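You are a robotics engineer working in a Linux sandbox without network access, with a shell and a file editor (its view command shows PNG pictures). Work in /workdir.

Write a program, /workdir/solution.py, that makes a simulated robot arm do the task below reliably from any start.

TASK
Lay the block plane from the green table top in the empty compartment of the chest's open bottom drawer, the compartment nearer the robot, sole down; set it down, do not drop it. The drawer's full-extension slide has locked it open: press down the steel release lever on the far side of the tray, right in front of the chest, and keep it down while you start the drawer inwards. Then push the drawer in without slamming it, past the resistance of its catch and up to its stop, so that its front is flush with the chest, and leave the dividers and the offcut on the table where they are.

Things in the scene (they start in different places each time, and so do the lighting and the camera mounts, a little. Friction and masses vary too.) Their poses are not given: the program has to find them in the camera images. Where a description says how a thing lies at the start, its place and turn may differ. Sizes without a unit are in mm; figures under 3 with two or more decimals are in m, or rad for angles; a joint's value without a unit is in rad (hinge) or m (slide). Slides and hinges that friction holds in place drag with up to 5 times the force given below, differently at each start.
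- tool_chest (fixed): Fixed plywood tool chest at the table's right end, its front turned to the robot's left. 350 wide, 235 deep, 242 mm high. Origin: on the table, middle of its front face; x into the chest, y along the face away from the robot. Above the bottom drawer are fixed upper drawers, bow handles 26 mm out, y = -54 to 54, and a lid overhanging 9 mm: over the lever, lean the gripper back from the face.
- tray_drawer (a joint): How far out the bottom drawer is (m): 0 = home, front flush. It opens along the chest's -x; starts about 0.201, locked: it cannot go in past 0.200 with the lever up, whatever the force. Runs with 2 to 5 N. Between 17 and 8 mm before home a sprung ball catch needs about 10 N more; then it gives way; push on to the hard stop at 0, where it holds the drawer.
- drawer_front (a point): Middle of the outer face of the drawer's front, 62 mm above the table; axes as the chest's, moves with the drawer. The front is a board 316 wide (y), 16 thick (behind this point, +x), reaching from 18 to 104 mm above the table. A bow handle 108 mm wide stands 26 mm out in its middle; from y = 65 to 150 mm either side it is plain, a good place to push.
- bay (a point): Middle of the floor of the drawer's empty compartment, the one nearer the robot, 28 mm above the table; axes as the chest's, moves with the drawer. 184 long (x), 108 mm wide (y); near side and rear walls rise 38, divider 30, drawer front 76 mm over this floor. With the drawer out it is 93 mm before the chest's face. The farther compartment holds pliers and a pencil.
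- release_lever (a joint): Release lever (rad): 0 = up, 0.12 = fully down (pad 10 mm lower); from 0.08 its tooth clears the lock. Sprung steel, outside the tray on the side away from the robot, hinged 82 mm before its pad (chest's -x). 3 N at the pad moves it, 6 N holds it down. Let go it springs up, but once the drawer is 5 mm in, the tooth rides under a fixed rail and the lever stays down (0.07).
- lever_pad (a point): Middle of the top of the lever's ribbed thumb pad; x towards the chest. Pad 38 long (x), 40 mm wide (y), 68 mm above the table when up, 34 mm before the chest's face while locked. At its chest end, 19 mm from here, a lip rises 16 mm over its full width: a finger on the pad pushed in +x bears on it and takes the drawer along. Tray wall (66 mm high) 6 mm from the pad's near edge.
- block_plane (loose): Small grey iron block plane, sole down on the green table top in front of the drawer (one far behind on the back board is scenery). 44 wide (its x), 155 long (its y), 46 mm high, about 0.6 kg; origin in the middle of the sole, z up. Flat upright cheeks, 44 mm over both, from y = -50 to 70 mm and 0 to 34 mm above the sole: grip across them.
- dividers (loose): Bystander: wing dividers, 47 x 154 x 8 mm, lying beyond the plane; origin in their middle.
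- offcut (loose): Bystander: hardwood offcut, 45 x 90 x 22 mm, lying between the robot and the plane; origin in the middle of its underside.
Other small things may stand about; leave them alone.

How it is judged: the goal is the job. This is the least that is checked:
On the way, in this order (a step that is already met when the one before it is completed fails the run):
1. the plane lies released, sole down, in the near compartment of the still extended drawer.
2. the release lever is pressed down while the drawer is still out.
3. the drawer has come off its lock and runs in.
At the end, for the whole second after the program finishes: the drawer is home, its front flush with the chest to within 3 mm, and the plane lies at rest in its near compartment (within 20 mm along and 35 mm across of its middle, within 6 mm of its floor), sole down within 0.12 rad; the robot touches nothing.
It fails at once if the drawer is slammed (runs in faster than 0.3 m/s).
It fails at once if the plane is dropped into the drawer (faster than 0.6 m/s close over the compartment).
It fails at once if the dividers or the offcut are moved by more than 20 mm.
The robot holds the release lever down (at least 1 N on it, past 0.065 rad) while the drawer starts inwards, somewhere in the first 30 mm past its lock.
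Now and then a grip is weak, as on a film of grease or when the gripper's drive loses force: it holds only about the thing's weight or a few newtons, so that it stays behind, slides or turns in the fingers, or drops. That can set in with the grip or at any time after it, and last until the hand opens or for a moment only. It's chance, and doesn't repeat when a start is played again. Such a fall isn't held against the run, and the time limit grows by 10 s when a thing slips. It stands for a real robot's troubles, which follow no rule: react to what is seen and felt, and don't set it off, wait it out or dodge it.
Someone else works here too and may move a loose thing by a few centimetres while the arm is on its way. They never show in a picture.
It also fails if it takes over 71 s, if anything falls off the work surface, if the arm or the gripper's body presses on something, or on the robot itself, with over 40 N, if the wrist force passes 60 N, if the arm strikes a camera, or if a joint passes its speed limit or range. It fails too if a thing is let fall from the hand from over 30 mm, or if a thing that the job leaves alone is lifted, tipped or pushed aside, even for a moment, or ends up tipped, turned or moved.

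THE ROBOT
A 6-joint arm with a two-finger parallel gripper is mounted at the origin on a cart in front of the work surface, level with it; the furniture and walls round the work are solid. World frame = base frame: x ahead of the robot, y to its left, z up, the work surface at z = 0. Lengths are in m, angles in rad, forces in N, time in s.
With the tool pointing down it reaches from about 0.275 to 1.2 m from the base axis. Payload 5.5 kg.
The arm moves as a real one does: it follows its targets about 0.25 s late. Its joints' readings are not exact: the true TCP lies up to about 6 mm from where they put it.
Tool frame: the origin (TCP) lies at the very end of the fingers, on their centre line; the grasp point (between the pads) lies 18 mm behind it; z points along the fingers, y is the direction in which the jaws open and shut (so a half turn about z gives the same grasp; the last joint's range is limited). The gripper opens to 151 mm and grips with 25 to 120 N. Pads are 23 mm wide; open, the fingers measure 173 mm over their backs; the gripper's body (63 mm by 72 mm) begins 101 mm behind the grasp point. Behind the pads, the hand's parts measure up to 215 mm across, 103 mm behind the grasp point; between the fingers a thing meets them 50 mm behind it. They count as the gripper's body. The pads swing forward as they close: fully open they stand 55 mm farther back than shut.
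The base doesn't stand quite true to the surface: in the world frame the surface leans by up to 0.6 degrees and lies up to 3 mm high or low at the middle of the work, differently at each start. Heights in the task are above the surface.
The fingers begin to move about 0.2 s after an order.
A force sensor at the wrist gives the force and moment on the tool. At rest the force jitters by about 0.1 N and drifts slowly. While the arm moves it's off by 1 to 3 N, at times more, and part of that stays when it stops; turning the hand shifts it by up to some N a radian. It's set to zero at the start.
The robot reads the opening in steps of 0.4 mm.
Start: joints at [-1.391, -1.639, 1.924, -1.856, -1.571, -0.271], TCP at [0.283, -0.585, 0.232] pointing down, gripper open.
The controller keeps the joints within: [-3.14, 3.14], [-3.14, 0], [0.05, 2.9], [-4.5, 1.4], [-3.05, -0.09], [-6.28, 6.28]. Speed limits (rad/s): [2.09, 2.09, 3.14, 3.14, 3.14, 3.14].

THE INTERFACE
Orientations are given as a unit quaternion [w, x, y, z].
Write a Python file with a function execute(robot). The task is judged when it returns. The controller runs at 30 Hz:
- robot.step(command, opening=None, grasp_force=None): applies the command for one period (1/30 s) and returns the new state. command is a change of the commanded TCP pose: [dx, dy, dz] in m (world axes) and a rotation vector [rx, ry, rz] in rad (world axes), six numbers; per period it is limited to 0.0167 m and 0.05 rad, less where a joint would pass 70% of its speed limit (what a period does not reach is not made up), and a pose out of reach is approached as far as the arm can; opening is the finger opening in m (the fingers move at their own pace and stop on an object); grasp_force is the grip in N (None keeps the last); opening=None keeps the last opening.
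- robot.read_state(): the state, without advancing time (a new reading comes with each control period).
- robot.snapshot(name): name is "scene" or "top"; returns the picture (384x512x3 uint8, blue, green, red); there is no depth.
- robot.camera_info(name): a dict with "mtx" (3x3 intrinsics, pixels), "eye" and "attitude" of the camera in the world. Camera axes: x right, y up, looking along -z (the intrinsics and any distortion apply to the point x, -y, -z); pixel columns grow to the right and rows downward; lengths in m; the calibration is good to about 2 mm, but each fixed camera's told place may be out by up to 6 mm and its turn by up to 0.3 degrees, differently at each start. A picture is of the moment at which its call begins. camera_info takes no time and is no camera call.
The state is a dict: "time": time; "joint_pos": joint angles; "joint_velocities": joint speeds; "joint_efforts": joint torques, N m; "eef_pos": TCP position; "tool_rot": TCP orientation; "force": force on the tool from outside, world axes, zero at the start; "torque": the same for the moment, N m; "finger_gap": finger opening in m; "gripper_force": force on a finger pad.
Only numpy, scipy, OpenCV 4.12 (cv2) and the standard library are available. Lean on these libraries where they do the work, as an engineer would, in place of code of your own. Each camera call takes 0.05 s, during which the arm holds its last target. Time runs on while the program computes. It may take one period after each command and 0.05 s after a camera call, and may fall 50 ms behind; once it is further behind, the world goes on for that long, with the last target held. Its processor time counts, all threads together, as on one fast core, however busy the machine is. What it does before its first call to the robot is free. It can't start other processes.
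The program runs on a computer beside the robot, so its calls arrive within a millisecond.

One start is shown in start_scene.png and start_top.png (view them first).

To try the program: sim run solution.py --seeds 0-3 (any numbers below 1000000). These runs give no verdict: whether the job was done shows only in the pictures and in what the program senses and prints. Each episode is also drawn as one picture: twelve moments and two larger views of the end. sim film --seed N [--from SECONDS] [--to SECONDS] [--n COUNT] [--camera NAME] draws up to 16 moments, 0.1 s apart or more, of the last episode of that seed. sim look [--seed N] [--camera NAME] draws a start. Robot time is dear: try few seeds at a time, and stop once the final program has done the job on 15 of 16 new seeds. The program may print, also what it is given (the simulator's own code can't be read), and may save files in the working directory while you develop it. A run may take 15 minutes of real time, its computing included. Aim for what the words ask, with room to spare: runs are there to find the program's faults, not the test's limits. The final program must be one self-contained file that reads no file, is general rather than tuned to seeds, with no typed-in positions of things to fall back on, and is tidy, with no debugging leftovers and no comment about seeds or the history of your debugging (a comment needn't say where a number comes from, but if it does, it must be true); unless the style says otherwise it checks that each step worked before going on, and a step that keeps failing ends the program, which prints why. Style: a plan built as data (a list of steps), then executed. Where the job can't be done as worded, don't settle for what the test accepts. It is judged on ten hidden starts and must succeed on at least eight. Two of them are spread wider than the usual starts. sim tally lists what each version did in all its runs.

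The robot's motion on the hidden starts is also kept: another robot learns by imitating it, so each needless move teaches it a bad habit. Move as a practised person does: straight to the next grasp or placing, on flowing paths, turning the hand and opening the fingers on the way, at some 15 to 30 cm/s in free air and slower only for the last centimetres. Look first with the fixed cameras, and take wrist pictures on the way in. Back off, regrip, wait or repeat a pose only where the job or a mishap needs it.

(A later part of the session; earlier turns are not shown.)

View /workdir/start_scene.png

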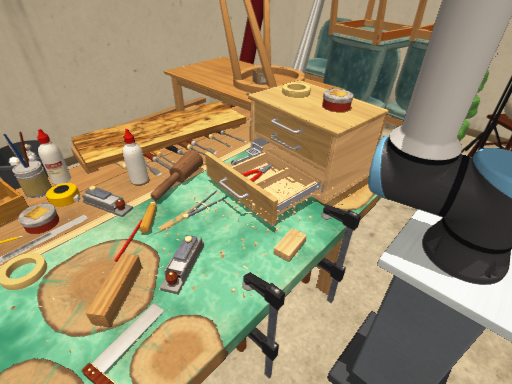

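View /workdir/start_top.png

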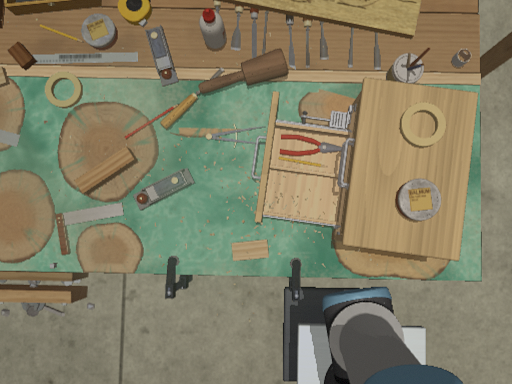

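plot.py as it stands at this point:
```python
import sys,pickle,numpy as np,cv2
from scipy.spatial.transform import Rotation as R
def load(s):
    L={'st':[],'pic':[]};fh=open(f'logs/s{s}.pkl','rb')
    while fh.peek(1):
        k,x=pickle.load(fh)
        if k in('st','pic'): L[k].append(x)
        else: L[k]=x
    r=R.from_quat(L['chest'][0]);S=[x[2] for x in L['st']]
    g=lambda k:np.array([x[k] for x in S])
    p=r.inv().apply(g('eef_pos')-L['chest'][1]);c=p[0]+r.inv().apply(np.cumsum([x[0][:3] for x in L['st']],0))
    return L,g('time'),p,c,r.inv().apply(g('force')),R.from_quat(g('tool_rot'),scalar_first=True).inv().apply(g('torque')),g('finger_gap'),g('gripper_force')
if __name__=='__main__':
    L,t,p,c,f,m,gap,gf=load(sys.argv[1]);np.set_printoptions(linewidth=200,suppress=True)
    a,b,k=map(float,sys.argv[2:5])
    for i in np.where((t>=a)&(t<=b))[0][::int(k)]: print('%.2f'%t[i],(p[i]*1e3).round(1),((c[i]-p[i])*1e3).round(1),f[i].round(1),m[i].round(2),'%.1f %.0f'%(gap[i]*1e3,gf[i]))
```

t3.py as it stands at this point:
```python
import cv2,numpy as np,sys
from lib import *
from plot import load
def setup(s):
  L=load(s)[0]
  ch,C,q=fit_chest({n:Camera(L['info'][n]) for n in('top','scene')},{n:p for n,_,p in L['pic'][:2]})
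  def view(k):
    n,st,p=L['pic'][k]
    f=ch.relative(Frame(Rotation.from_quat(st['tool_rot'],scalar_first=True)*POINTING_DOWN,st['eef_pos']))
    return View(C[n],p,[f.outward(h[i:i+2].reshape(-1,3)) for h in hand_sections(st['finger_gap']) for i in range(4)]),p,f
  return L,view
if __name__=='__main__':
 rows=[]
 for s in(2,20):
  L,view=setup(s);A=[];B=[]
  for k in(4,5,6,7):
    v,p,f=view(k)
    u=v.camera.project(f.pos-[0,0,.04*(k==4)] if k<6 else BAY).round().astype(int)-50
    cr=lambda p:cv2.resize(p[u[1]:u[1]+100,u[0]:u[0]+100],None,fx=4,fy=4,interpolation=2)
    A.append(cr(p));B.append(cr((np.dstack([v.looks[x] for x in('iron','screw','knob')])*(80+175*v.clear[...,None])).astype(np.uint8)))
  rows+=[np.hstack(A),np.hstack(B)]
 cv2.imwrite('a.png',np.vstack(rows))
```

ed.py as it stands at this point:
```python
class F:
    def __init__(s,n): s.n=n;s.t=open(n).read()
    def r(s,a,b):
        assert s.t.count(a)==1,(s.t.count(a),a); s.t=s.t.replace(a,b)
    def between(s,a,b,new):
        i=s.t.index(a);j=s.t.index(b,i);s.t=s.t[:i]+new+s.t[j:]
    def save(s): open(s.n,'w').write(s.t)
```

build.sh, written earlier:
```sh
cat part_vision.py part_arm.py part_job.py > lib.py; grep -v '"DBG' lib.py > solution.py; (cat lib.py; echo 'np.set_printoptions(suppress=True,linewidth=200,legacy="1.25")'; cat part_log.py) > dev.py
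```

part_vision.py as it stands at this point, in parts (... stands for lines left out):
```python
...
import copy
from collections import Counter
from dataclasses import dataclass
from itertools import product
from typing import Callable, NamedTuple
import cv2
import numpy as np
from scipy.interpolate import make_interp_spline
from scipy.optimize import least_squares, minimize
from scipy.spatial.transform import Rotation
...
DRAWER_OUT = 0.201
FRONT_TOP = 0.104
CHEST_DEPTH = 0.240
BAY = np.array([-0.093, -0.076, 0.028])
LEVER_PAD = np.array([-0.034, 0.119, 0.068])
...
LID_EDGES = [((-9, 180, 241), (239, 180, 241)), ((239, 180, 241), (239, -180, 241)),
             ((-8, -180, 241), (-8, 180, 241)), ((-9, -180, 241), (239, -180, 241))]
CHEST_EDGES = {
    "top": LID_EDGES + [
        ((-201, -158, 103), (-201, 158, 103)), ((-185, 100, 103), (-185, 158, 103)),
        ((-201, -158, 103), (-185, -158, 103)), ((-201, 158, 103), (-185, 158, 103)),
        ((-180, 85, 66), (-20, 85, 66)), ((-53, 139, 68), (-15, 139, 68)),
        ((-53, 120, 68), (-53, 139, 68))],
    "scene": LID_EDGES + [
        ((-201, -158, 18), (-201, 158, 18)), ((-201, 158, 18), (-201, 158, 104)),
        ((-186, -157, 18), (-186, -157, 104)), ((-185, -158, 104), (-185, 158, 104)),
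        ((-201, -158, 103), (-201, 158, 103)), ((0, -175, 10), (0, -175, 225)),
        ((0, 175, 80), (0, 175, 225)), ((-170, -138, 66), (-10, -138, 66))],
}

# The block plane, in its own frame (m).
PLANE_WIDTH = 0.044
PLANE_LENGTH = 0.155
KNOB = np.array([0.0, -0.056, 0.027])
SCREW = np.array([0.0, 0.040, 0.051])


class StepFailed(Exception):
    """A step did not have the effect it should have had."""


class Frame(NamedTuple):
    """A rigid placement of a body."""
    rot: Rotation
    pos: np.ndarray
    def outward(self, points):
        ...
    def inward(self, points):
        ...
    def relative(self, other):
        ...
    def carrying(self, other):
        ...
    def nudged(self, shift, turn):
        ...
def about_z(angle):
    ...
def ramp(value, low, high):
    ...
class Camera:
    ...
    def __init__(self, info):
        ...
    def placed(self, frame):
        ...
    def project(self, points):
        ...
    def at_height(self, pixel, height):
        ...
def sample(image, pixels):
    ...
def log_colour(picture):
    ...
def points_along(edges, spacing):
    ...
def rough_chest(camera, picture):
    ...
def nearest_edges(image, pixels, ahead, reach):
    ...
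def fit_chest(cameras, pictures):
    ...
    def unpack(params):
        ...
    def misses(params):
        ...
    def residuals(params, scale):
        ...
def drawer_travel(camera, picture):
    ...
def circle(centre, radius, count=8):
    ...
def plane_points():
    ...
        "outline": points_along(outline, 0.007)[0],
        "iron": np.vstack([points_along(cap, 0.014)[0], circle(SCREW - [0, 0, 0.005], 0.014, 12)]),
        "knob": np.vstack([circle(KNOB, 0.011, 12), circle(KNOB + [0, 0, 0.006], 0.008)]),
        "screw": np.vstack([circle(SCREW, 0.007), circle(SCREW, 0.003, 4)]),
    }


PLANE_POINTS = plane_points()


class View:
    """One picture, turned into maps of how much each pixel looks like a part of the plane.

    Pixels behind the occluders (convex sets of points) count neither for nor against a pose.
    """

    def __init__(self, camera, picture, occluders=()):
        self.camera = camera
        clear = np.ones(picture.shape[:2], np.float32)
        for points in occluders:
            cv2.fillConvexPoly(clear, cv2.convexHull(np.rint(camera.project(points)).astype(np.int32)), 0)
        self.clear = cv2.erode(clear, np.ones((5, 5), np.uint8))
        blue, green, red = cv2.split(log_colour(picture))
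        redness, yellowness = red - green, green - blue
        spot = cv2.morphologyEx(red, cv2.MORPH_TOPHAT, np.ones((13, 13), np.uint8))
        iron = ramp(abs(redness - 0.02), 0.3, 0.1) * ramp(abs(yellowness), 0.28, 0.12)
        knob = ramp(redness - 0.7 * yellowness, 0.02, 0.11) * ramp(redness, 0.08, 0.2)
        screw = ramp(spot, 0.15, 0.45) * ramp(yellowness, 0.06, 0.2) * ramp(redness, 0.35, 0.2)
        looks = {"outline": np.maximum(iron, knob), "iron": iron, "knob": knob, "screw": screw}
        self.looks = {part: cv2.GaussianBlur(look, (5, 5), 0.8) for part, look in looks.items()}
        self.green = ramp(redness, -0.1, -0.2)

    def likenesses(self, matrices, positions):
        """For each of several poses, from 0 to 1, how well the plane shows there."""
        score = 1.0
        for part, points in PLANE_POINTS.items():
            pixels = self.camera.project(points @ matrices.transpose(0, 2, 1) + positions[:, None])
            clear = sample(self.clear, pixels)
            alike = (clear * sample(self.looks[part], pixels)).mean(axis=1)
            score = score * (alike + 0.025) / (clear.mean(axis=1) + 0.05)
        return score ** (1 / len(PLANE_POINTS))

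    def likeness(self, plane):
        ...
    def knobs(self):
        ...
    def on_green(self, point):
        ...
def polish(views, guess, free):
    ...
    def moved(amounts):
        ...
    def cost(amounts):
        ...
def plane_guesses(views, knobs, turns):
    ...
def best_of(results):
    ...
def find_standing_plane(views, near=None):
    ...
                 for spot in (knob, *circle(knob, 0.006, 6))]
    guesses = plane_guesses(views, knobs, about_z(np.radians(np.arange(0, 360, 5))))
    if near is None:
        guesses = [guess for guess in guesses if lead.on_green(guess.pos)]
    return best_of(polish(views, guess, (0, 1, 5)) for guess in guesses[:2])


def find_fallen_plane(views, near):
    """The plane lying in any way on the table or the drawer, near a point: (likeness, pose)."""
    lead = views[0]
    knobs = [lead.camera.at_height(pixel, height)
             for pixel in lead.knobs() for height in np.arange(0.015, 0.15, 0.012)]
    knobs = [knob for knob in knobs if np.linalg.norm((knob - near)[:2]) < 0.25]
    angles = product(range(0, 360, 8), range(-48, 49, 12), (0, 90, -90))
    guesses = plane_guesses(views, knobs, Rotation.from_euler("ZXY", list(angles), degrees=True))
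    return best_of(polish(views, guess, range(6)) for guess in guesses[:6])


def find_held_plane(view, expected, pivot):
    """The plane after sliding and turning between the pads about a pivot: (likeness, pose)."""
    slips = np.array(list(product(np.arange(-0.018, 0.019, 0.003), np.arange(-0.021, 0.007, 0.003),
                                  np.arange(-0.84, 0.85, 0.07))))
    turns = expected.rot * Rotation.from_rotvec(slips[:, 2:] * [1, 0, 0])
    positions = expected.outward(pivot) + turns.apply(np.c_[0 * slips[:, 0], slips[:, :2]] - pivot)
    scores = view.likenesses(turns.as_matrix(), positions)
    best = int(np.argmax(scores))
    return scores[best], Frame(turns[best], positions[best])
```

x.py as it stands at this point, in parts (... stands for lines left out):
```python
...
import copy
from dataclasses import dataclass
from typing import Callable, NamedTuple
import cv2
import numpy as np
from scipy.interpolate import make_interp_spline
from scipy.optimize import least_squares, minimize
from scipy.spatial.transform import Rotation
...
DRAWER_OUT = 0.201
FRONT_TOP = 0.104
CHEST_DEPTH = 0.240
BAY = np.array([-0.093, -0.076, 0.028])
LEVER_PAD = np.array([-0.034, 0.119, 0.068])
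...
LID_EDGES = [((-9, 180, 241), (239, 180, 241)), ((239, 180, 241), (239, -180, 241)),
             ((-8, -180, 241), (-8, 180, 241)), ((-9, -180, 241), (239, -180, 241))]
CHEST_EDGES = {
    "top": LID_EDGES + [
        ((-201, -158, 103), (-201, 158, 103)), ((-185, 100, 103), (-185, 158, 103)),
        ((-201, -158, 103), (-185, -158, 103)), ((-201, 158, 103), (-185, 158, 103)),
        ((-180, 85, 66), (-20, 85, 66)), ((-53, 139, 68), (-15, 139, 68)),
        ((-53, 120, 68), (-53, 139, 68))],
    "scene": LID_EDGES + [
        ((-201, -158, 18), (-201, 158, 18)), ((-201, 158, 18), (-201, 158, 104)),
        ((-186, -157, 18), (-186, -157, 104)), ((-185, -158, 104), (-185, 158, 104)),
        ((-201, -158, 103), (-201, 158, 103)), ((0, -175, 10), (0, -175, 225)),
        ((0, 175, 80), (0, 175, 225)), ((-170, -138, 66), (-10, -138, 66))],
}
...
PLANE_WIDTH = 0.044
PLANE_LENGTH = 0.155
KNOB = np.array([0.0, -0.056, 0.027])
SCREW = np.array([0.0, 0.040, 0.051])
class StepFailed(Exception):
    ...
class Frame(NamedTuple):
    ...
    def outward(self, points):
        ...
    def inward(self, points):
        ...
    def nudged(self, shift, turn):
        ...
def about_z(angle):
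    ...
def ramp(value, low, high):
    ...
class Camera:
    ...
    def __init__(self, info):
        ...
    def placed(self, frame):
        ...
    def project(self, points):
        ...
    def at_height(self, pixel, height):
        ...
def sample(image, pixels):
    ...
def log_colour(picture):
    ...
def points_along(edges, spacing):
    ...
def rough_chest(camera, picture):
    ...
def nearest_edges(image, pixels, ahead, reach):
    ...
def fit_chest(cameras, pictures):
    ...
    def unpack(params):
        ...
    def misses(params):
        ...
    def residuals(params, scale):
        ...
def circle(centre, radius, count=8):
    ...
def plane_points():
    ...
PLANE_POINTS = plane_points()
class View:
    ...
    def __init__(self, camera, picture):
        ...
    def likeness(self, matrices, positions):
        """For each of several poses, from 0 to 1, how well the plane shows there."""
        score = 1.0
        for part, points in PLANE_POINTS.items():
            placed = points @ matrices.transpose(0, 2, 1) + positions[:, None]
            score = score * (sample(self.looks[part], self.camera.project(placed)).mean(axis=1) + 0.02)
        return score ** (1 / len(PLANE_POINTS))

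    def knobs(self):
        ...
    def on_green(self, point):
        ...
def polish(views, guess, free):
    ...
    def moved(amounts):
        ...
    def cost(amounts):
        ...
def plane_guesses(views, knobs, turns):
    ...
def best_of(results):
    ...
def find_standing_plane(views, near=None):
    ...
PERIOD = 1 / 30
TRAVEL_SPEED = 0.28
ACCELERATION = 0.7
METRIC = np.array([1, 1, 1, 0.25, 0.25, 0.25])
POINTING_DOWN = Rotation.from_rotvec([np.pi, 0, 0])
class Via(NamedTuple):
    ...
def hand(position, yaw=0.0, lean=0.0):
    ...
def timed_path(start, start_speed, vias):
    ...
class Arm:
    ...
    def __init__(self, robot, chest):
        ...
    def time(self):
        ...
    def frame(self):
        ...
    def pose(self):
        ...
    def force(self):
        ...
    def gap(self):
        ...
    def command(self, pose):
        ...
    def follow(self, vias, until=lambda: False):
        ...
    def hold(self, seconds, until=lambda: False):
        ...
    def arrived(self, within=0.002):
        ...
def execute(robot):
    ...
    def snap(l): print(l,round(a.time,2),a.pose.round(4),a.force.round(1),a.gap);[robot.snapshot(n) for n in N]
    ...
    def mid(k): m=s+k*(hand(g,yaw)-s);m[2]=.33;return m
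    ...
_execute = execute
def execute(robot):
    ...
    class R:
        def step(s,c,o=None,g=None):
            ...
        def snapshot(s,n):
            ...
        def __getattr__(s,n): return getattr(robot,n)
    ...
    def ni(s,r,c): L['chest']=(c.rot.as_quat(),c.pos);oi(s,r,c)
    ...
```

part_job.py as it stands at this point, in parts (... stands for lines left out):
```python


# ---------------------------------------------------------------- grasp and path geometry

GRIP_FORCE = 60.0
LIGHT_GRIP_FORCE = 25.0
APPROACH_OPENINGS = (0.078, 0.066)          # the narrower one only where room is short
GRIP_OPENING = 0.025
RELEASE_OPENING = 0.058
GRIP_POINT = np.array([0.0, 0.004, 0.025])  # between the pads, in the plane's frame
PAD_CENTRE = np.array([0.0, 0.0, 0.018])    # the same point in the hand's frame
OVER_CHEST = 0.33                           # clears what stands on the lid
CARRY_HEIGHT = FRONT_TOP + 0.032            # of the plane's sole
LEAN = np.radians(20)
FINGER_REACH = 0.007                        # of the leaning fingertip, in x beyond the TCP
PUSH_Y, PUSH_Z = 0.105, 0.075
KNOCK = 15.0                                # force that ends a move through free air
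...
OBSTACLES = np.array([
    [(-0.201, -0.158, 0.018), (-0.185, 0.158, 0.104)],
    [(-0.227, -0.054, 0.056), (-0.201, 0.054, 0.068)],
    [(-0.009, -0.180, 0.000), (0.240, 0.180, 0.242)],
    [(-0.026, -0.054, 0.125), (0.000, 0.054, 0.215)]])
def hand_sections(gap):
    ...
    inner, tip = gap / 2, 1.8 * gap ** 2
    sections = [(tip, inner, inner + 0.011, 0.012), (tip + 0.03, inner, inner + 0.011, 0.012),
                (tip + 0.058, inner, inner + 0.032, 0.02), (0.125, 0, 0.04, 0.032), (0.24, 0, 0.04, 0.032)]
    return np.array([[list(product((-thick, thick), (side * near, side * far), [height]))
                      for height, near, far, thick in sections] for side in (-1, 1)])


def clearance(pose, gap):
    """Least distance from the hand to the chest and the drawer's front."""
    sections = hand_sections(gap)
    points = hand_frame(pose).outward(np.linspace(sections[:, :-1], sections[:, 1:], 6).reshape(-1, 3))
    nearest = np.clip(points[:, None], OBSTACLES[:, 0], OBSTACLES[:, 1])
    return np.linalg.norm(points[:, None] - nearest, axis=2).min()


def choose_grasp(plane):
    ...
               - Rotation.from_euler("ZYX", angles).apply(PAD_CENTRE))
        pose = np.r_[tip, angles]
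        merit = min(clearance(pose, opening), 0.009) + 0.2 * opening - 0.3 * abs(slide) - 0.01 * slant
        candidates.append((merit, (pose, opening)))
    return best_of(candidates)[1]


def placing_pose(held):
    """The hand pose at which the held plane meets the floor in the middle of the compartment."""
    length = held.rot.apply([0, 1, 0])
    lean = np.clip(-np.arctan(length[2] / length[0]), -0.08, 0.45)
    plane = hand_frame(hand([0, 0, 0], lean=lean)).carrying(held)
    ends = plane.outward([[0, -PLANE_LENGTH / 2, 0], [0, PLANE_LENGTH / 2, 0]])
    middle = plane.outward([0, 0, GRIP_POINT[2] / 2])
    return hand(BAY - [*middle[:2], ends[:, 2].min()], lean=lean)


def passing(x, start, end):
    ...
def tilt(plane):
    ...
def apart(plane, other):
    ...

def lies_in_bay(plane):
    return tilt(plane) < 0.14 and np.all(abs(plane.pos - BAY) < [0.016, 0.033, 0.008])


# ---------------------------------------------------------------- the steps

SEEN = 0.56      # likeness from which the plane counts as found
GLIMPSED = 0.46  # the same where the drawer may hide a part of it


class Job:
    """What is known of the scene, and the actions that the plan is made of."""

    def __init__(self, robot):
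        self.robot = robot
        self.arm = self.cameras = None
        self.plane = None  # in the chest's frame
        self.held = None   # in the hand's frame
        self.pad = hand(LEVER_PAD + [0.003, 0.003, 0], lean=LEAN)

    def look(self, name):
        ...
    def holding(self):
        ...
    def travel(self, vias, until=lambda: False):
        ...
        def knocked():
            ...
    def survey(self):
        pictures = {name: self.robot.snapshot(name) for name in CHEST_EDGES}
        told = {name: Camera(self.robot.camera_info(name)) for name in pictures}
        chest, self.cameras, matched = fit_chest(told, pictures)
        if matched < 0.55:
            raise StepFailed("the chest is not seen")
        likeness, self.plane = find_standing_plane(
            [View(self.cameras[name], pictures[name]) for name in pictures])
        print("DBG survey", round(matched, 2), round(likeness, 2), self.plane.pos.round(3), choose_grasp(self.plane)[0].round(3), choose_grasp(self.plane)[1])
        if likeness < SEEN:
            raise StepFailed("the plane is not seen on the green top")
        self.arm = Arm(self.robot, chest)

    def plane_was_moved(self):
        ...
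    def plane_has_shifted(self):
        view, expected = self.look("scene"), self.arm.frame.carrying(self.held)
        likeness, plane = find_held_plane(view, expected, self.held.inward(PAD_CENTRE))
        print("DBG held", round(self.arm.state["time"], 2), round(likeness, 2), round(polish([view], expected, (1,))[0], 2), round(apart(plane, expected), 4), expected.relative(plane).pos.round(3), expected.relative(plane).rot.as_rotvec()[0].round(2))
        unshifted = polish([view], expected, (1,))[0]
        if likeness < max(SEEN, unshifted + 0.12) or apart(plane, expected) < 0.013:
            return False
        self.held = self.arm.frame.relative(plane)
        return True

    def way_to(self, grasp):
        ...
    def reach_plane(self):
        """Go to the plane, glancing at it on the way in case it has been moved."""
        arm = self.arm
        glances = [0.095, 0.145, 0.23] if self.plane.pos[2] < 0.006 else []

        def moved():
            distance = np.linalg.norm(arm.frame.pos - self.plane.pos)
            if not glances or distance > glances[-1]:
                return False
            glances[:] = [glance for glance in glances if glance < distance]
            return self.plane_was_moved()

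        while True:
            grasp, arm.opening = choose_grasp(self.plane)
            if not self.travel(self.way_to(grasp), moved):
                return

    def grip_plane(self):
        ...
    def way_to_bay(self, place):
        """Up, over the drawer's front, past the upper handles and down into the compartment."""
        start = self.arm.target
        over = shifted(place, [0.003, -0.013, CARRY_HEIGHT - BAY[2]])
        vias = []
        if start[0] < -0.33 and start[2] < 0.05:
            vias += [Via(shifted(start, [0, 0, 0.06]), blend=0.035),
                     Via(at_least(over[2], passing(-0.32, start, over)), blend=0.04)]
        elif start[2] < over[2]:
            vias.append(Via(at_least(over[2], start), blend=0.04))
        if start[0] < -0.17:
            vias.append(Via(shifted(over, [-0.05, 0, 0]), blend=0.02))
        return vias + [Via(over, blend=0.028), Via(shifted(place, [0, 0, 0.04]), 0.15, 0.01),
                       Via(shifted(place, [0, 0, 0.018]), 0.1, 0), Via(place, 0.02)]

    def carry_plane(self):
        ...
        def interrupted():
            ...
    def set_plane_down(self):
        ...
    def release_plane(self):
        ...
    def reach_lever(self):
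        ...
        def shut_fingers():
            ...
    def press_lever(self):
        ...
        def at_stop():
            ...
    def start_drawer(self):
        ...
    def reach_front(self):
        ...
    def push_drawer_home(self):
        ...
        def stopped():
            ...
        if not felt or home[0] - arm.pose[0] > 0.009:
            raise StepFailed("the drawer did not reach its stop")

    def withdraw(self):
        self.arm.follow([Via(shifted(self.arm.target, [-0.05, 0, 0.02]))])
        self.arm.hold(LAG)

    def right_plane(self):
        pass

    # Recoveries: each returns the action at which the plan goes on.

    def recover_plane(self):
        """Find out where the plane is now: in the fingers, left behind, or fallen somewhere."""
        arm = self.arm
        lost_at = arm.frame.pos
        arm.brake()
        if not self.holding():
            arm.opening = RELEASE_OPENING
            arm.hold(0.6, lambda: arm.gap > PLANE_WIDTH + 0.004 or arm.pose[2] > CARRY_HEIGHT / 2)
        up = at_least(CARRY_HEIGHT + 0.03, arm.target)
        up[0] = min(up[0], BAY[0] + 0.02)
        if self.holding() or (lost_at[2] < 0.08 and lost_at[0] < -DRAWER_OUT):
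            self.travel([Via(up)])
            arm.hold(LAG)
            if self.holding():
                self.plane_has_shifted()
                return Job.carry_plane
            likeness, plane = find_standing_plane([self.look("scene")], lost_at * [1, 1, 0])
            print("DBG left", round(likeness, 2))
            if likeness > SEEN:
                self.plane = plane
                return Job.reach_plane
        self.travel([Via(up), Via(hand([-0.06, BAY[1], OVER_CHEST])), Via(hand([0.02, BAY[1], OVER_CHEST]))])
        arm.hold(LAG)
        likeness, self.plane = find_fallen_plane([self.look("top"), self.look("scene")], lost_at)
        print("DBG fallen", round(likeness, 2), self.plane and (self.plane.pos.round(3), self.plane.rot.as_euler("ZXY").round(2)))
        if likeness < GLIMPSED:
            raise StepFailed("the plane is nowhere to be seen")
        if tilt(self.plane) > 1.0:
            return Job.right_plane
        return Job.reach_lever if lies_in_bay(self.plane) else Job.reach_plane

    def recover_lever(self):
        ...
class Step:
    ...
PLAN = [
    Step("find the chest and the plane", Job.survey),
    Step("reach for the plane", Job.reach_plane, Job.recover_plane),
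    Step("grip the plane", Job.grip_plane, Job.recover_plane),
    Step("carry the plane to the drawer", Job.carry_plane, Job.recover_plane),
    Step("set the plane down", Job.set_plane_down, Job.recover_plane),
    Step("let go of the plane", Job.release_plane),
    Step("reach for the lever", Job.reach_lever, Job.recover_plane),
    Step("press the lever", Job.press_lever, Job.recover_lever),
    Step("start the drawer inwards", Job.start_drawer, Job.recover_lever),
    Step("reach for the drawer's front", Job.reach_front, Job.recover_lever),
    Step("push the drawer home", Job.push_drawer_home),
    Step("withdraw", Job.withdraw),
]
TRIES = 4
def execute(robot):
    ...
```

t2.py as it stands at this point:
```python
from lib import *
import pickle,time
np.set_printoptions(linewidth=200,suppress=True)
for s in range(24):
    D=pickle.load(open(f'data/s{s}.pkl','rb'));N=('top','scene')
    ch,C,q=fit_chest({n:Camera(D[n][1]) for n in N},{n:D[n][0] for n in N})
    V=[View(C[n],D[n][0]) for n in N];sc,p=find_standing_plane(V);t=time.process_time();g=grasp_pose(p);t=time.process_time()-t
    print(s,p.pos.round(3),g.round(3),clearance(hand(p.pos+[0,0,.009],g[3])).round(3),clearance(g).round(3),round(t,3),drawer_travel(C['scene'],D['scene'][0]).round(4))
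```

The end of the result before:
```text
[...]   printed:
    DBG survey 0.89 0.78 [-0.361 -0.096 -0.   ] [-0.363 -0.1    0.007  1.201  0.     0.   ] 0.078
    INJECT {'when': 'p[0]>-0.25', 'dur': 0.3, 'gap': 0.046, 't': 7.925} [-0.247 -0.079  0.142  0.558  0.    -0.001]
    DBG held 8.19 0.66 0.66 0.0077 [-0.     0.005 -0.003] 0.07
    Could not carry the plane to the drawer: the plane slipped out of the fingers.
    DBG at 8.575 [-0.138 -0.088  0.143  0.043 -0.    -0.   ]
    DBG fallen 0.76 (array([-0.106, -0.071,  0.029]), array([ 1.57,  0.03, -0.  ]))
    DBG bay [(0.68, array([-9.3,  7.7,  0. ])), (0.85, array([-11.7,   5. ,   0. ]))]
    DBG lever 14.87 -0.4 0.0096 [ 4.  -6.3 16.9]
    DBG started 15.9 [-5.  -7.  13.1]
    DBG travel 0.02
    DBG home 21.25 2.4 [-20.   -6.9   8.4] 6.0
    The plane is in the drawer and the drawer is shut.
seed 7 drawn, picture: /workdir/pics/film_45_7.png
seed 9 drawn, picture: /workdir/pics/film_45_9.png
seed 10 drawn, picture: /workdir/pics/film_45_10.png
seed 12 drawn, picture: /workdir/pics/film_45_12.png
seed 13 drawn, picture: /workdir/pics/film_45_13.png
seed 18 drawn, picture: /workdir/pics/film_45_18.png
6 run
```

```bash
cd /workdir; python3 plot.py 9 13.2 14 2; python3 plot.py 7 6.2 7.1 2; cat > t5.py <<'E'
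from t3 import *
rows=[]
for s in(9,12):
  L,view=setup(s);A=[]
  for k in(5,6,7):
    v,p,f=view(k)
    u=v.camera.project(np.array([-.2,-.07,.07])).round().astype(int)-80
    A.append(cv2.resize(p[u[1]:u[1]+160,u[0]:u[0]+160],None,fx=4,fy=4,interpolation=2))
  rows+=[np.hstack(A)]
cv2.imwrite('a.png',np.vstack(rows))
E
python3 t5.py
```

View /workdir/a.png

```text
13.21 [-280.3 -108.4   59.3] [ -1.7  -0.6 -23.1] [ 2.  -1.5 -0.3] [ 0.01 -0.02  0.01] 77.9 0
13.28 [-281.  -108.5   52.4] [ -1.   -0.5 -21.6] [1.1 0.3 0.5] [ 0.02 -0.    0.  ] 77.9 0
13.34 [-281.4 -108.7   46.1] [ -0.6  -0.4 -20.6] [ 1.4 -0.3 -0.5] [ 0.03 -0.01 -0.  ] 77.9 0
13.41 [-281.6 -108.8   40.2] [ -0.3  -0.3 -20. ] [ 0.2 -1.3 -0.2] [ 0.02 -0.    0.  ] 77.9 0
13.47 [-281.8 -108.8   34.6] [ -0.2  -0.3 -19.7] [-0.6 -1.1 -0.4] [0.02 0.   0.  ] 77.9 0
13.54 [-281.9 -108.9   29. ] [ -0.1  -0.2 -19.5] [-0.2 -0.1  0. ] [0.03 0.01 0.  ] 77.9 0
13.61 [-281.9 -108.9   23.6] [ -0.   -0.2 -17.8] [-0.2  0.2 -0.5] [ 0.03 -0.    0.  ] 77.9 0
13.68 [-281.9 -108.9   18.3] [ -0.   -0.2 -13.4] [ 0.3 -0.2 -0.6] [0.04 0.01 0.01] 77.9 0
13.74 [-281.9 -109.1   13.8] [-0.  -0.1 -8.9] [-0.4  0.5 -0.8] [0.03 0.01 0.01] 77.9 0
13.81 [-282.1 -108.4   11.3] [ 0.1 -0.7 -6.3] [-0.4 -4.7 54.7] [-4.22  0.1  -0.12] 78.3 27
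13.88 [-282.6 -105.6   11.2] [ 0.7 -3.5 -6.3] [ 0.4 -5.9 71.9] [-5.25  0.25 -0.15] 78.3 36
6.21 [-327.6 -126.8    8. ] [ 0.2 -0.4  8.7] [ 0.1  0.7 -3.7] [ 0.05 -0.3   0.01] 40.8 62
6.28 [-327.3 -127.7    8.8] [-0.2  0.5 17.2] [ 0.5 -0.8 -6.5] [ 0.03  0.09 -0.  ] 40.8 62
6.34 [-327.2 -128.    11.9] [-0.3  0.7 26.6] [ 0.2 -0.7 -6.6] [ 0.05  0.01 -0.  ] 40.8 62
6.41 [-327.2 -128.    17.3] [-0.3  0.7 36.7] [ 1.3  0.3 -7.6] [ 0.05 -0.02  0.01] 40.8 62
6.47 [-327.2 -127.9   25.4] [-0.3  0.6 46.9] [-0.2 -0.6 -6.5] [ 0.05 -0.01  0.  ] 40.8 62
6.54 [-327.2 -127.7   36.2] [-0.2  0.4 54.8] [ 0.1 -0.5 -7.8] [0.04 0.   0.  ] 40.8 62
6.61 [-327.4 -127.2   49.8] [ 0.1 -0.1 58.8] [1.6 1.5 0.4] [ 0.04 -0.02  0.  ] 45.9 0
6.67 [-327.7 -126.5   65.2] [ 2.3 -0.3 57.5] [ 1.5 -0.2 -0. ] [ 0.02 -0.01 -0.01] 45.9 0
6.74 [-327.5 -126.1   81.2] [ 6.2  0.1 51.6] [ 2.4 -2.3  0.7] [-0.02 -0.01  0.  ] 45.9 0
6.81 [-326.7 -125.7   96.4] [11.4  0.9 43. ] [ 1.3 -0.5  1.4] [-0.04 -0.03  0.01] 45.9 0
6.88 [-324.5 -125.2  109.8] [17.9  2.3 32.9] [ 1.3 -0.1  0.5] [-0.07 -0.03  0.01] 37.1 0
6.94 [-320.8 -124.5  120.8] [23.9  3.6 22.2] [ 0.9 -1.2  1.5] [-0.1  -0.04  0.  ] 26.6 0
7.01 [-315.3 -123.5  128.9] [26.2  4.3 14.1] [ 0.  -0.4  1.2] [-0.05 -0.02 -0.  ] 25.1 0
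7.08 [-308.5 -122.3  134.3] [25.3  4.3  8.7] [ 0.3 -1.   1.3] [ 0.01  0.02 -0.01] 25.1 0
```

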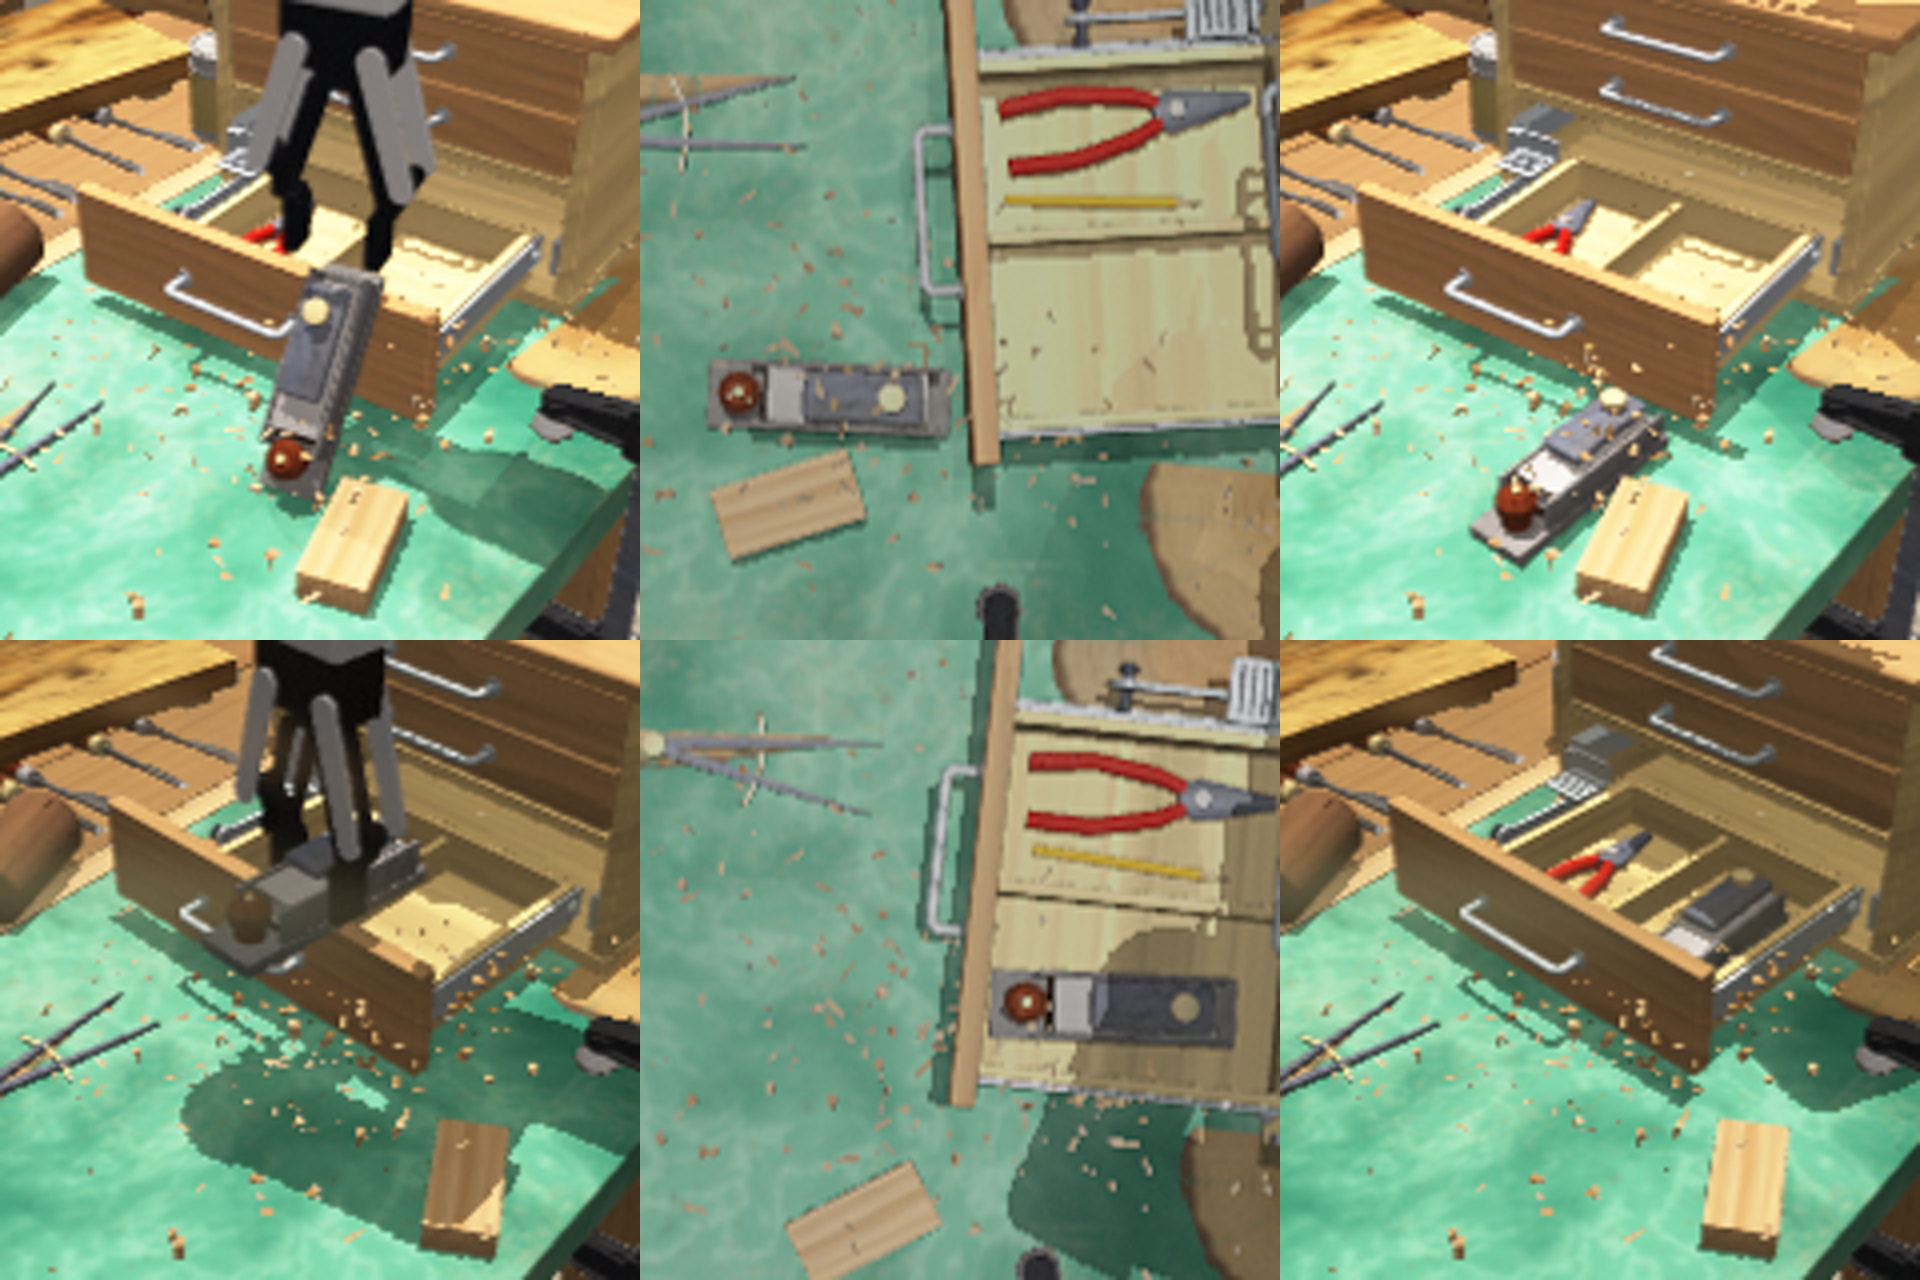

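```bash
cd /workdir; python3 - <<'E'
from ed import F
v=F('part_vision.py')
v.r('''PLANE_POINTS = plane_points()
''','''PLANE_POINTS = plane_points()


def behind_drawer(eye, points):
    """Which points in the drawer its front or its near wall hides from the eye."""
    x, y, z = np.moveaxis(points, -1, 0)
    hidden = np.zeros(z.shape, bool)
    for across, seen_from, wall, top in ((x, eye[0], -0.185, FRONT_TOP), (y, eye[1], -0.13, 0.066)):
        if seen_from < wall:
            hidden |= (top - z) * (across - seen_from) > (eye[2] - z) * (across - wall)
    return hidden & (x > -0.185) & (y > -0.13) & (z > BAY[2] - 0.005)
''')
v.r('''            pixels = self.camera.project(points @ matrices.transpose(0, 2, 1) + positions[:, None])
            clear = sample(self.clear, pixels)
''','''            placed = points @ matrices.transpose(0, 2, 1) + positions[:, None]
            pixels = self.camera.project(placed)
            clear = sample(self.clear, pixels) * ~behind_drawer(self.camera.frame.pos, placed)
''')
v.r('''        self.green = ramp(redness, -0.1, -0.2)
''','''        self.green = ramp(redness, -0.1, -0.2)
        self.wood = ((redness > -0.06) & (yellowness > 0.17)).astype(np.uint8)
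''')
v.between('def find_fallen_plane','def find_held','''def find_fallen_plane(views, near):
    """The plane lying in any way on the table or the drawer, near a point: (likeness, pose)."""
    top, guesses = views[0], []
    yaws = about_z(np.radians(np.arange(0, 360, 5)))
    tilts = Rotation.from_euler("ZXY", list(product((-12, 0, 12), range(-60, 61, 10), (0, -30, 30, -90, 90))),
                                degrees=True)
    knobs = [top.camera.at_height(pixel, 0.06) for pixel in top.knobs()]
    knobs = [knob for knob in knobs if np.linalg.norm((knob - near)[:2]) < 0.3]
    for level in plane_guesses([top], knobs, yaws)[:4]:
        pixel = top.camera.project(level.outward(KNOB))
        along_ray = [top.camera.at_height(pixel, height) for height in np.arange(0.02, 0.15, 0.008)]
        guesses += plane_guesses(views, along_ray, level.rot * tilts)[:3]
    fits = [polish(views, guess, range(6)) for guess in guesses]
    return best_of(fit for fit in fits if fit[1].outward(PLANE_POINTS["outline"])[:, 2].min() > -0.012)


def find_offcut(top):
    """The frame of the offcut, a wooden oblong seen from above, or None."""
    mask = cv2.morphologyEx(top.wood, cv2.MORPH_OPEN, np.ones((5, 5), np.uint8))
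    for contour in cv2.findContours(mask, cv2.RETR_LIST, cv2.CHAIN_APPROX_SIMPLE)[0]:
        corners = np.array([top.camera.at_height(pixel, OFFCUT_BOX[1, 2])
                            for pixel in cv2.boxPoints(cv2.minAreaRect(contour))])
        sides = sorted(np.diff(corners[:3], axis=0), key=np.linalg.norm)
        middle = corners.mean(axis=0) * [1, 1, 0]
        if np.allclose(np.linalg.norm(sides, axis=1), 2 * OFFCUT_BOX[1, :2], atol=0.01) and top.on_green(middle):
            return Frame(about_z(np.arctan2(sides[0][1], sides[0][0])), middle)
    return None


''')
v.r('''SCREW = np.array([0.0, 0.040, 0.051])
''','''SCREW = np.array([0.0, 0.040, 0.051])

# Lower and upper corner of the offcut, in its own frame (m).
OFFCUT_BOX = np.array([(-0.0225, -0.045, 0.0), (0.0225, 0.045, 0.022)])
''')
v.save()
j=F('part_job.py')
j.r('(0.078, 0.066)          # the narrower one only','(0.078, 0.068, 0.06)    # the narrower ones only')
j.between('def clearance','def placing_pose','''def box_distance(points, box):
    """Distance of points from a box given by two corners; negative inside it."""
    beyond = np.maximum(box[0] - points, points - box[1])
    return np.linalg.norm(np.maximum(beyond, 0), axis=-1) + np.minimum(beyond.max(axis=-1), 0)


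def clearances(poses, gap, offcut):
    """For each pose, the least distance from the hand to the chest, its drawer and the offcut."""
    sections = hand_sections(gap)
    skin = np.linspace(sections[:, :-1], sections[:, 1:], 4).reshape(-1, 3)
    points = skin @ Rotation.from_euler("ZYX", poses[:, 3:]).inv().as_matrix() + poses[:, None, :3]
    distances = [box_distance(points, box) for box in OBSTACLES]
    if offcut is not None:
        distances.append(box_distance((points - offcut.pos) @ offcut.rot.as_matrix(), OFFCUT_BOX))
    return np.min(distances, axis=(0, 2))


def choose_grasp(plane, offcut):
    """Pose and opening across the cheeks; shifted, leaned or narrowed only where room is short."""
    options = (plane.rot * about_z([np.pi / 2, -np.pi / 2])).as_euler("ZYX")
    yaw, pitch, roll = min(options, key=lambda angles: abs(angles[0]))
    slide, lean = np.array(list(product(np.linspace(-0.024, 0.024, 5), np.linspace(-0.45, 0.45, 7)))).T
    slant = abs(lean - pitch)
    angles = np.column_stack(np.broadcast_arrays(yaw, lean, roll))
    grips = plane.outward(GRIP_POINT + np.c_[0 * slide, slide, 0.01 * slant])
    poses = np.c_[grips - Rotation.from_euler("ZYX", angles).apply(PAD_CENTRE), angles]
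    choices = []
    for opening in APPROACH_OPENINGS:
        room = np.minimum(clearances(poses, opening, offcut), 0.008)
        merit = room + 0.2 * opening - 0.15 * abs(slide) - 0.01 * slant
        choices.append((merit.max(), (poses[merit.argmax()], opening)))
    return best_of(choices)[1]


def tucked_under(plane):
    """How far a plane on the table must come away from the drawer before it can rise."""
    x, y, _ = plane.outward(PLANE_POINTS["outline"]).T
    free = np.select([abs(y) < 0.06, abs(y) < 0.165], [-DRAWER_OUT - 0.033, -DRAWER_OUT - 0.008], np.inf)
    return max(0.0, np.max(x - free)) if plane.pos[0] < -DRAWER_OUT else 0.0


''')
j.r('''        self.held = None ''','''        self.offcut = None
        self.held = None ''')
j.r('''        likeness, self.plane = find_standing_plane(
            [View(self.cameras[name], pictures[name]) for name in pictures])
''','''        views = [View(self.cameras[name], pictures[name]) for name in ("top", "scene")]
        likeness, self.plane = find_standing_plane(views)
        self.offcut = find_offcut(views[0])
''')
j.r('choose_grasp(self.plane)[0].round(3), choose_grasp(self.plane)[1])','[np.round(v, 3) for v in choose_grasp(self.plane, self.offcut)], self.offcut is not None)')
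j.r('choose_grasp(self.plane)','choose_grasp(self.plane, self.offcut)')
j.r('max(SEEN, unshifted + 0.12)','max(SURE, unshifted + 0.12)')
j.r('''        vias = []
        if start[0] < -0.33''','''        vias, tucked = [], tucked_under(hand_frame(start).carrying(self.held))
        if tucked and start[2] < 0.05:
            start = shifted(start, [-tucked, 0, 0.008])
            vias.append(Via(start, 0.08, 0.006))
        if start[0] < -0.33''')
j.r('''    def right_plane(self):
        pass

''','')
j.r('            return Job.right_plane\n','            raise StepFailed("the plane has fallen on its side, where its cheeks cannot be gripped")\n')
j.r('SEEN = 0.56      # likeness from which the plane counts as found\nGLIMPSED = 0.46  # the same where the drawer may hide a part of it','''# Likeness needed to confirm the plane where it is expected, to find it on the table,
# and to believe that it has slipped or fallen into some other pose.
GLIMPSED, SEEN, SURE = 0.5, 0.56, 0.62''')
j.r('if likeness > SEEN:','if likeness > SURE:')
j.r('''        likeness, self.plane = find_fallen_plane([self.look("top"), self.look("scene")], lost_at)
''','''        views = [self.look("top"), self.look("scene")]
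        likeness, self.plane = find_fallen_plane(views, lost_at)
        self.offcut = find_offcut(views[0]) or self.offcut
''')
j.r('''        if likeness < GLIMPSED:
''','''        if likeness < SURE:
''')
j.save()
E
sh build.sh; cat > t6.py <<'E'
from t3 import *
import time,pickle
np.set_printoptions(suppress=True,linewidth=200,legacy='1.25')
for s in(7,9,10,12,13,18):
    L,view=setup(s);k=[i for i,p in enumerate(L['pic']) if p[0]=='top'][1]
    V=[view(k)[0],view(k+1)[0]];t=time.process_time();l,p=find_fallen_plane(V,np.array([-.2,-.08,0]));t1=time.process_time();o=find_offcut(V[0]);t2=time.process_time();g=choose_grasp(p,o);t3=time.process_time()
    print(s,round(l,2),p.pos.round(3),p.rot.as_euler('ZXY').round(2),lies_in_bay(p),g[0].round(3),g[1],clearances(g[0][None],g[1],o).round(4),round(tucked_under(p),3),np.diff([t,t1,t2,t3]).round(3))
for s in range(24):
    D=pickle.load(open(f'data/s{s}.pkl','rb'));N=('top','scene')
    ch,C,q=fit_chest({n:Camera(D[n][1]) for n in N},{n:D[n][0] for n in N})
    V=[View(C[n],D[n][0]) for n in N];sc,p=find_standing_plane(V);o=find_offcut(V[0]);g=choose_grasp(p,o);l,f=find_fallen_plane(V,p.pos+[.1,0,0])
    e=Frame(about_z(np.pi/2),BAY)
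    print(s,round(sc,2),o and o.pos.round(3),(g[0][:3]-p.pos).round(3),g[0][4].round(2),g[1],tucked_under(p),round(l,2),round(apart(f,p),4),round(tilt(f),2),'emptybay',[round(polish([v],e.nudged(0,[0,0,a]),(0,1,5))[0],2) for v in V for a in(0,np.pi)])
E
OMP_NUM_THREADS=1 python3 t6.py
```

```text
7 0.77 [-0.327 -0.131  0.003] [0.52 0.   0.04] False [-0.329 -0.127  0.01  -1.054 -0.    -0.038] 0.078 [0.0523] 0.0 [1.132 0.002 0.008]
9 0.8 [-0.285 -0.109 -0.002] [-1.67  0.02 -0.  ] False [-0.275 -0.11   0.009 -0.098  0.3   -0.004] 0.078 [0.0011] 0.001 [1.008 0.002 0.006]
10 0.8 [-0.085 -0.118  0.033] [1.71 0.05 0.65] False [-0.089 -0.114  0.039  0.136 -0.    -0.653] 0.078 [0.039] 0.0 [0.94  0.002 0.006]
12 0.76 [-0.102 -0.085  0.027] [-1.5   0.    0.01] True [-0.098 -0.085  0.034  0.073 -0.     0.005] 0.078 [0.0431] 0.0 [0.914 0.002 0.006]
13 0.78 [-0.271 -0.082 -0.002] [-2.47  0.04 -0.01] False [-0.269 -0.084  0.006 -0.901 -0.    -0.014] 0.06 [0.0056] 0.0 [0.915 0.002 0.007]
18 0.8 [-0.106 -0.07   0.03 ] [ 1.57  0.03 -0.01] True [-0.109 -0.07   0.037  0.003 -0.     0.013] 0.078 [0.0516] 0.0 [0.768 0.001 0.006]
0 0.73 [-0.313 -0.224  0.   ] [-0.001 -0.004  0.007] -0.0 0.078 0.0 0.74 0.0027 0.04 emptybay [0.08, 0.08, 0.07, 0.13]
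1 0.76 [-0.412 -0.207  0.   ] [-0.002 -0.004  0.007] -0.0 0.078 0.0 0.78 0.0034 0.06 emptybay [0.03, 0.03, 0.08, 0.06]
2 0.83 [-0.31  -0.242  0.   ] [0.004 0.001 0.007] -0.0 0.078 0.0 0.84 0.0044 0.04 emptybay [0.06, 0.06, 0.07, 0.09]
3 0.79 [-0.29  -0.163  0.   ] [ 0.001 -0.004  0.007] -0.0 0.078 0.0 0.8 0.0024 0.03 emptybay [0.11, 0.13, 0.08, 0.13]
4 0.77 [-0.253 -0.238  0.   ] [ 0.    -0.004  0.007] -0.0 0.078 0.0 0.77 0.001 0.04 emptybay [0.12, 0.08, 0.14, 0.12]
5 0.8 [-0.309 -0.225  0.   ] [-0.002  0.004  0.007] -0.0 0.078 0.0 0.81 0.0012 0.03 emptybay [0.13, 0.11, 0.09, 0.13]
6 0.73 [-0.29  -0.203  0.   ] [-0.003 -0.002  0.007] -0.0 0.078 0.0 0.75 0.0028 0.05 emptybay [0.18, 0.09, 0.13, 0.12]
7 0.75 [-0.372 -0.254  0.   ] [-0.002  0.003  0.007] -0.0 0.078 0.0 0.78 0.0045 0.67 emptybay [0.08, 0.08, 0.11, 0.13]
8 0.74 [-0.353 -0.139  0.   ] [-0.002 -0.003  0.007] -0.0 0.078 0.0 0.75 0.0016 0.03 emptybay [0.11, 0.17, 0.07, 0.1]
9 0.79 [-0.315 -0.174  0.   ] [0.003 0.002 0.007] -0.0 0.078 0.0 0.8 0.0008 0.03 emptybay [0.07, 0.12, 0.24, 0.4]
10 0.76 [-0.33  -0.238  0.   ] [-0.004 -0.002  0.007] -0.0 0.078 0.0 0.77 0.0041 0.04 emptybay [0.13, 0.09, 0.21, 0.41]
11 0.83 [-0.234 -0.22   0.   ] [-0.004  0.     0.007] -0.0 0.078 0.0 0.83 0.0016 0.03 emptybay [0.14, 0.07, 0.06, 0.19]
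12 0.8 [-0.245 -0.237  0.   ] [ 0.004 -0.001  0.007] -0.0 0.078 0.0 0.8 0.0016 0.03 emptybay [0.1, 0.05, 0.07, 0.13]
13 0.76 [-0.323 -0.185  0.   ] [ 0.001 -0.004  0.007] -0.0 0.078 0.0 0.78 0.0032 0.05 emptybay [0.1, 0.1, 0.23, 0.09]
14 0.78 [-0.391 -0.155  0.   ] [-0.004 -0.001  0.007] -0.0 0.078 0.0 0.79 0.0019 0.04 emptybay [0.09, 0.09, 0.08, 0.06]
15 0.71 [-0.178 -0.231  0.   ] [ 0.001 -0.004  0.007] -0.0 0.078 0.0 0.73 0.0053 0.07 emptybay [0.12, 0.1, 0.07, 0.1]
16 0.83 [-0.283 -0.099  0.   ] [ 0.004 -0.001  0.007] -0.0 0.078 0.0 0.83 0.0013 0.02 emptybay [0.13, 0.1, 0.08, 0.11]
17 0.8 [-0.324 -0.186  0.   ] [-0.004 -0.001  0.007] -0.0 0.078 0.0 0.81 0.0023 0.04 emptybay [0.03, 0.03, 0.08, 0.13]
18 0.78 [-0.291 -0.223  0.   ] [-0.001 -0.004  0.007] -0.0 0.078 0.0 0.79 0.0032 0.04 emptybay [0.06, 0.06, 0.19, 0.39]
19 0.8 [-0.34  -0.227  0.   ] [-0.007  0.014  0.007] -0.0 0.078 0.0 0.81 0.0025 0.04 emptybay [0.05, 0.05, 0.07, 0.06]
20 0.83 [-0.326 -0.182  0.   ] [0.001 0.004 0.007] -0.0 0.078 0.0 0.83 0.0013 0.02 emptybay [0.09, 0.07, 0.08, 0.06]
21 0.76 [-0.344 -0.259  0.   ] [0.003 0.002 0.007] -0.0 0.078 0.0 0.77 0.0014 0.01 emptybay [0.08, 0.14, 0.23, 0.28]
22 0.77 [-0.282 -0.201  0.   ] [ 0.002 -0.004  0.007] -0.0 0.078 0.0 0.78 0.0014 0.05 emptybay [0.15, 0.08, 0.08, 0.13]
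23 0.85 [-0.288 -0.208  0.   ] [ 0.002 -0.003  0.007] -0.0 0.078 0.0 0.85 0.0019 0.03 emptybay [0.04, 0.05, 0.12, 0.07]
```

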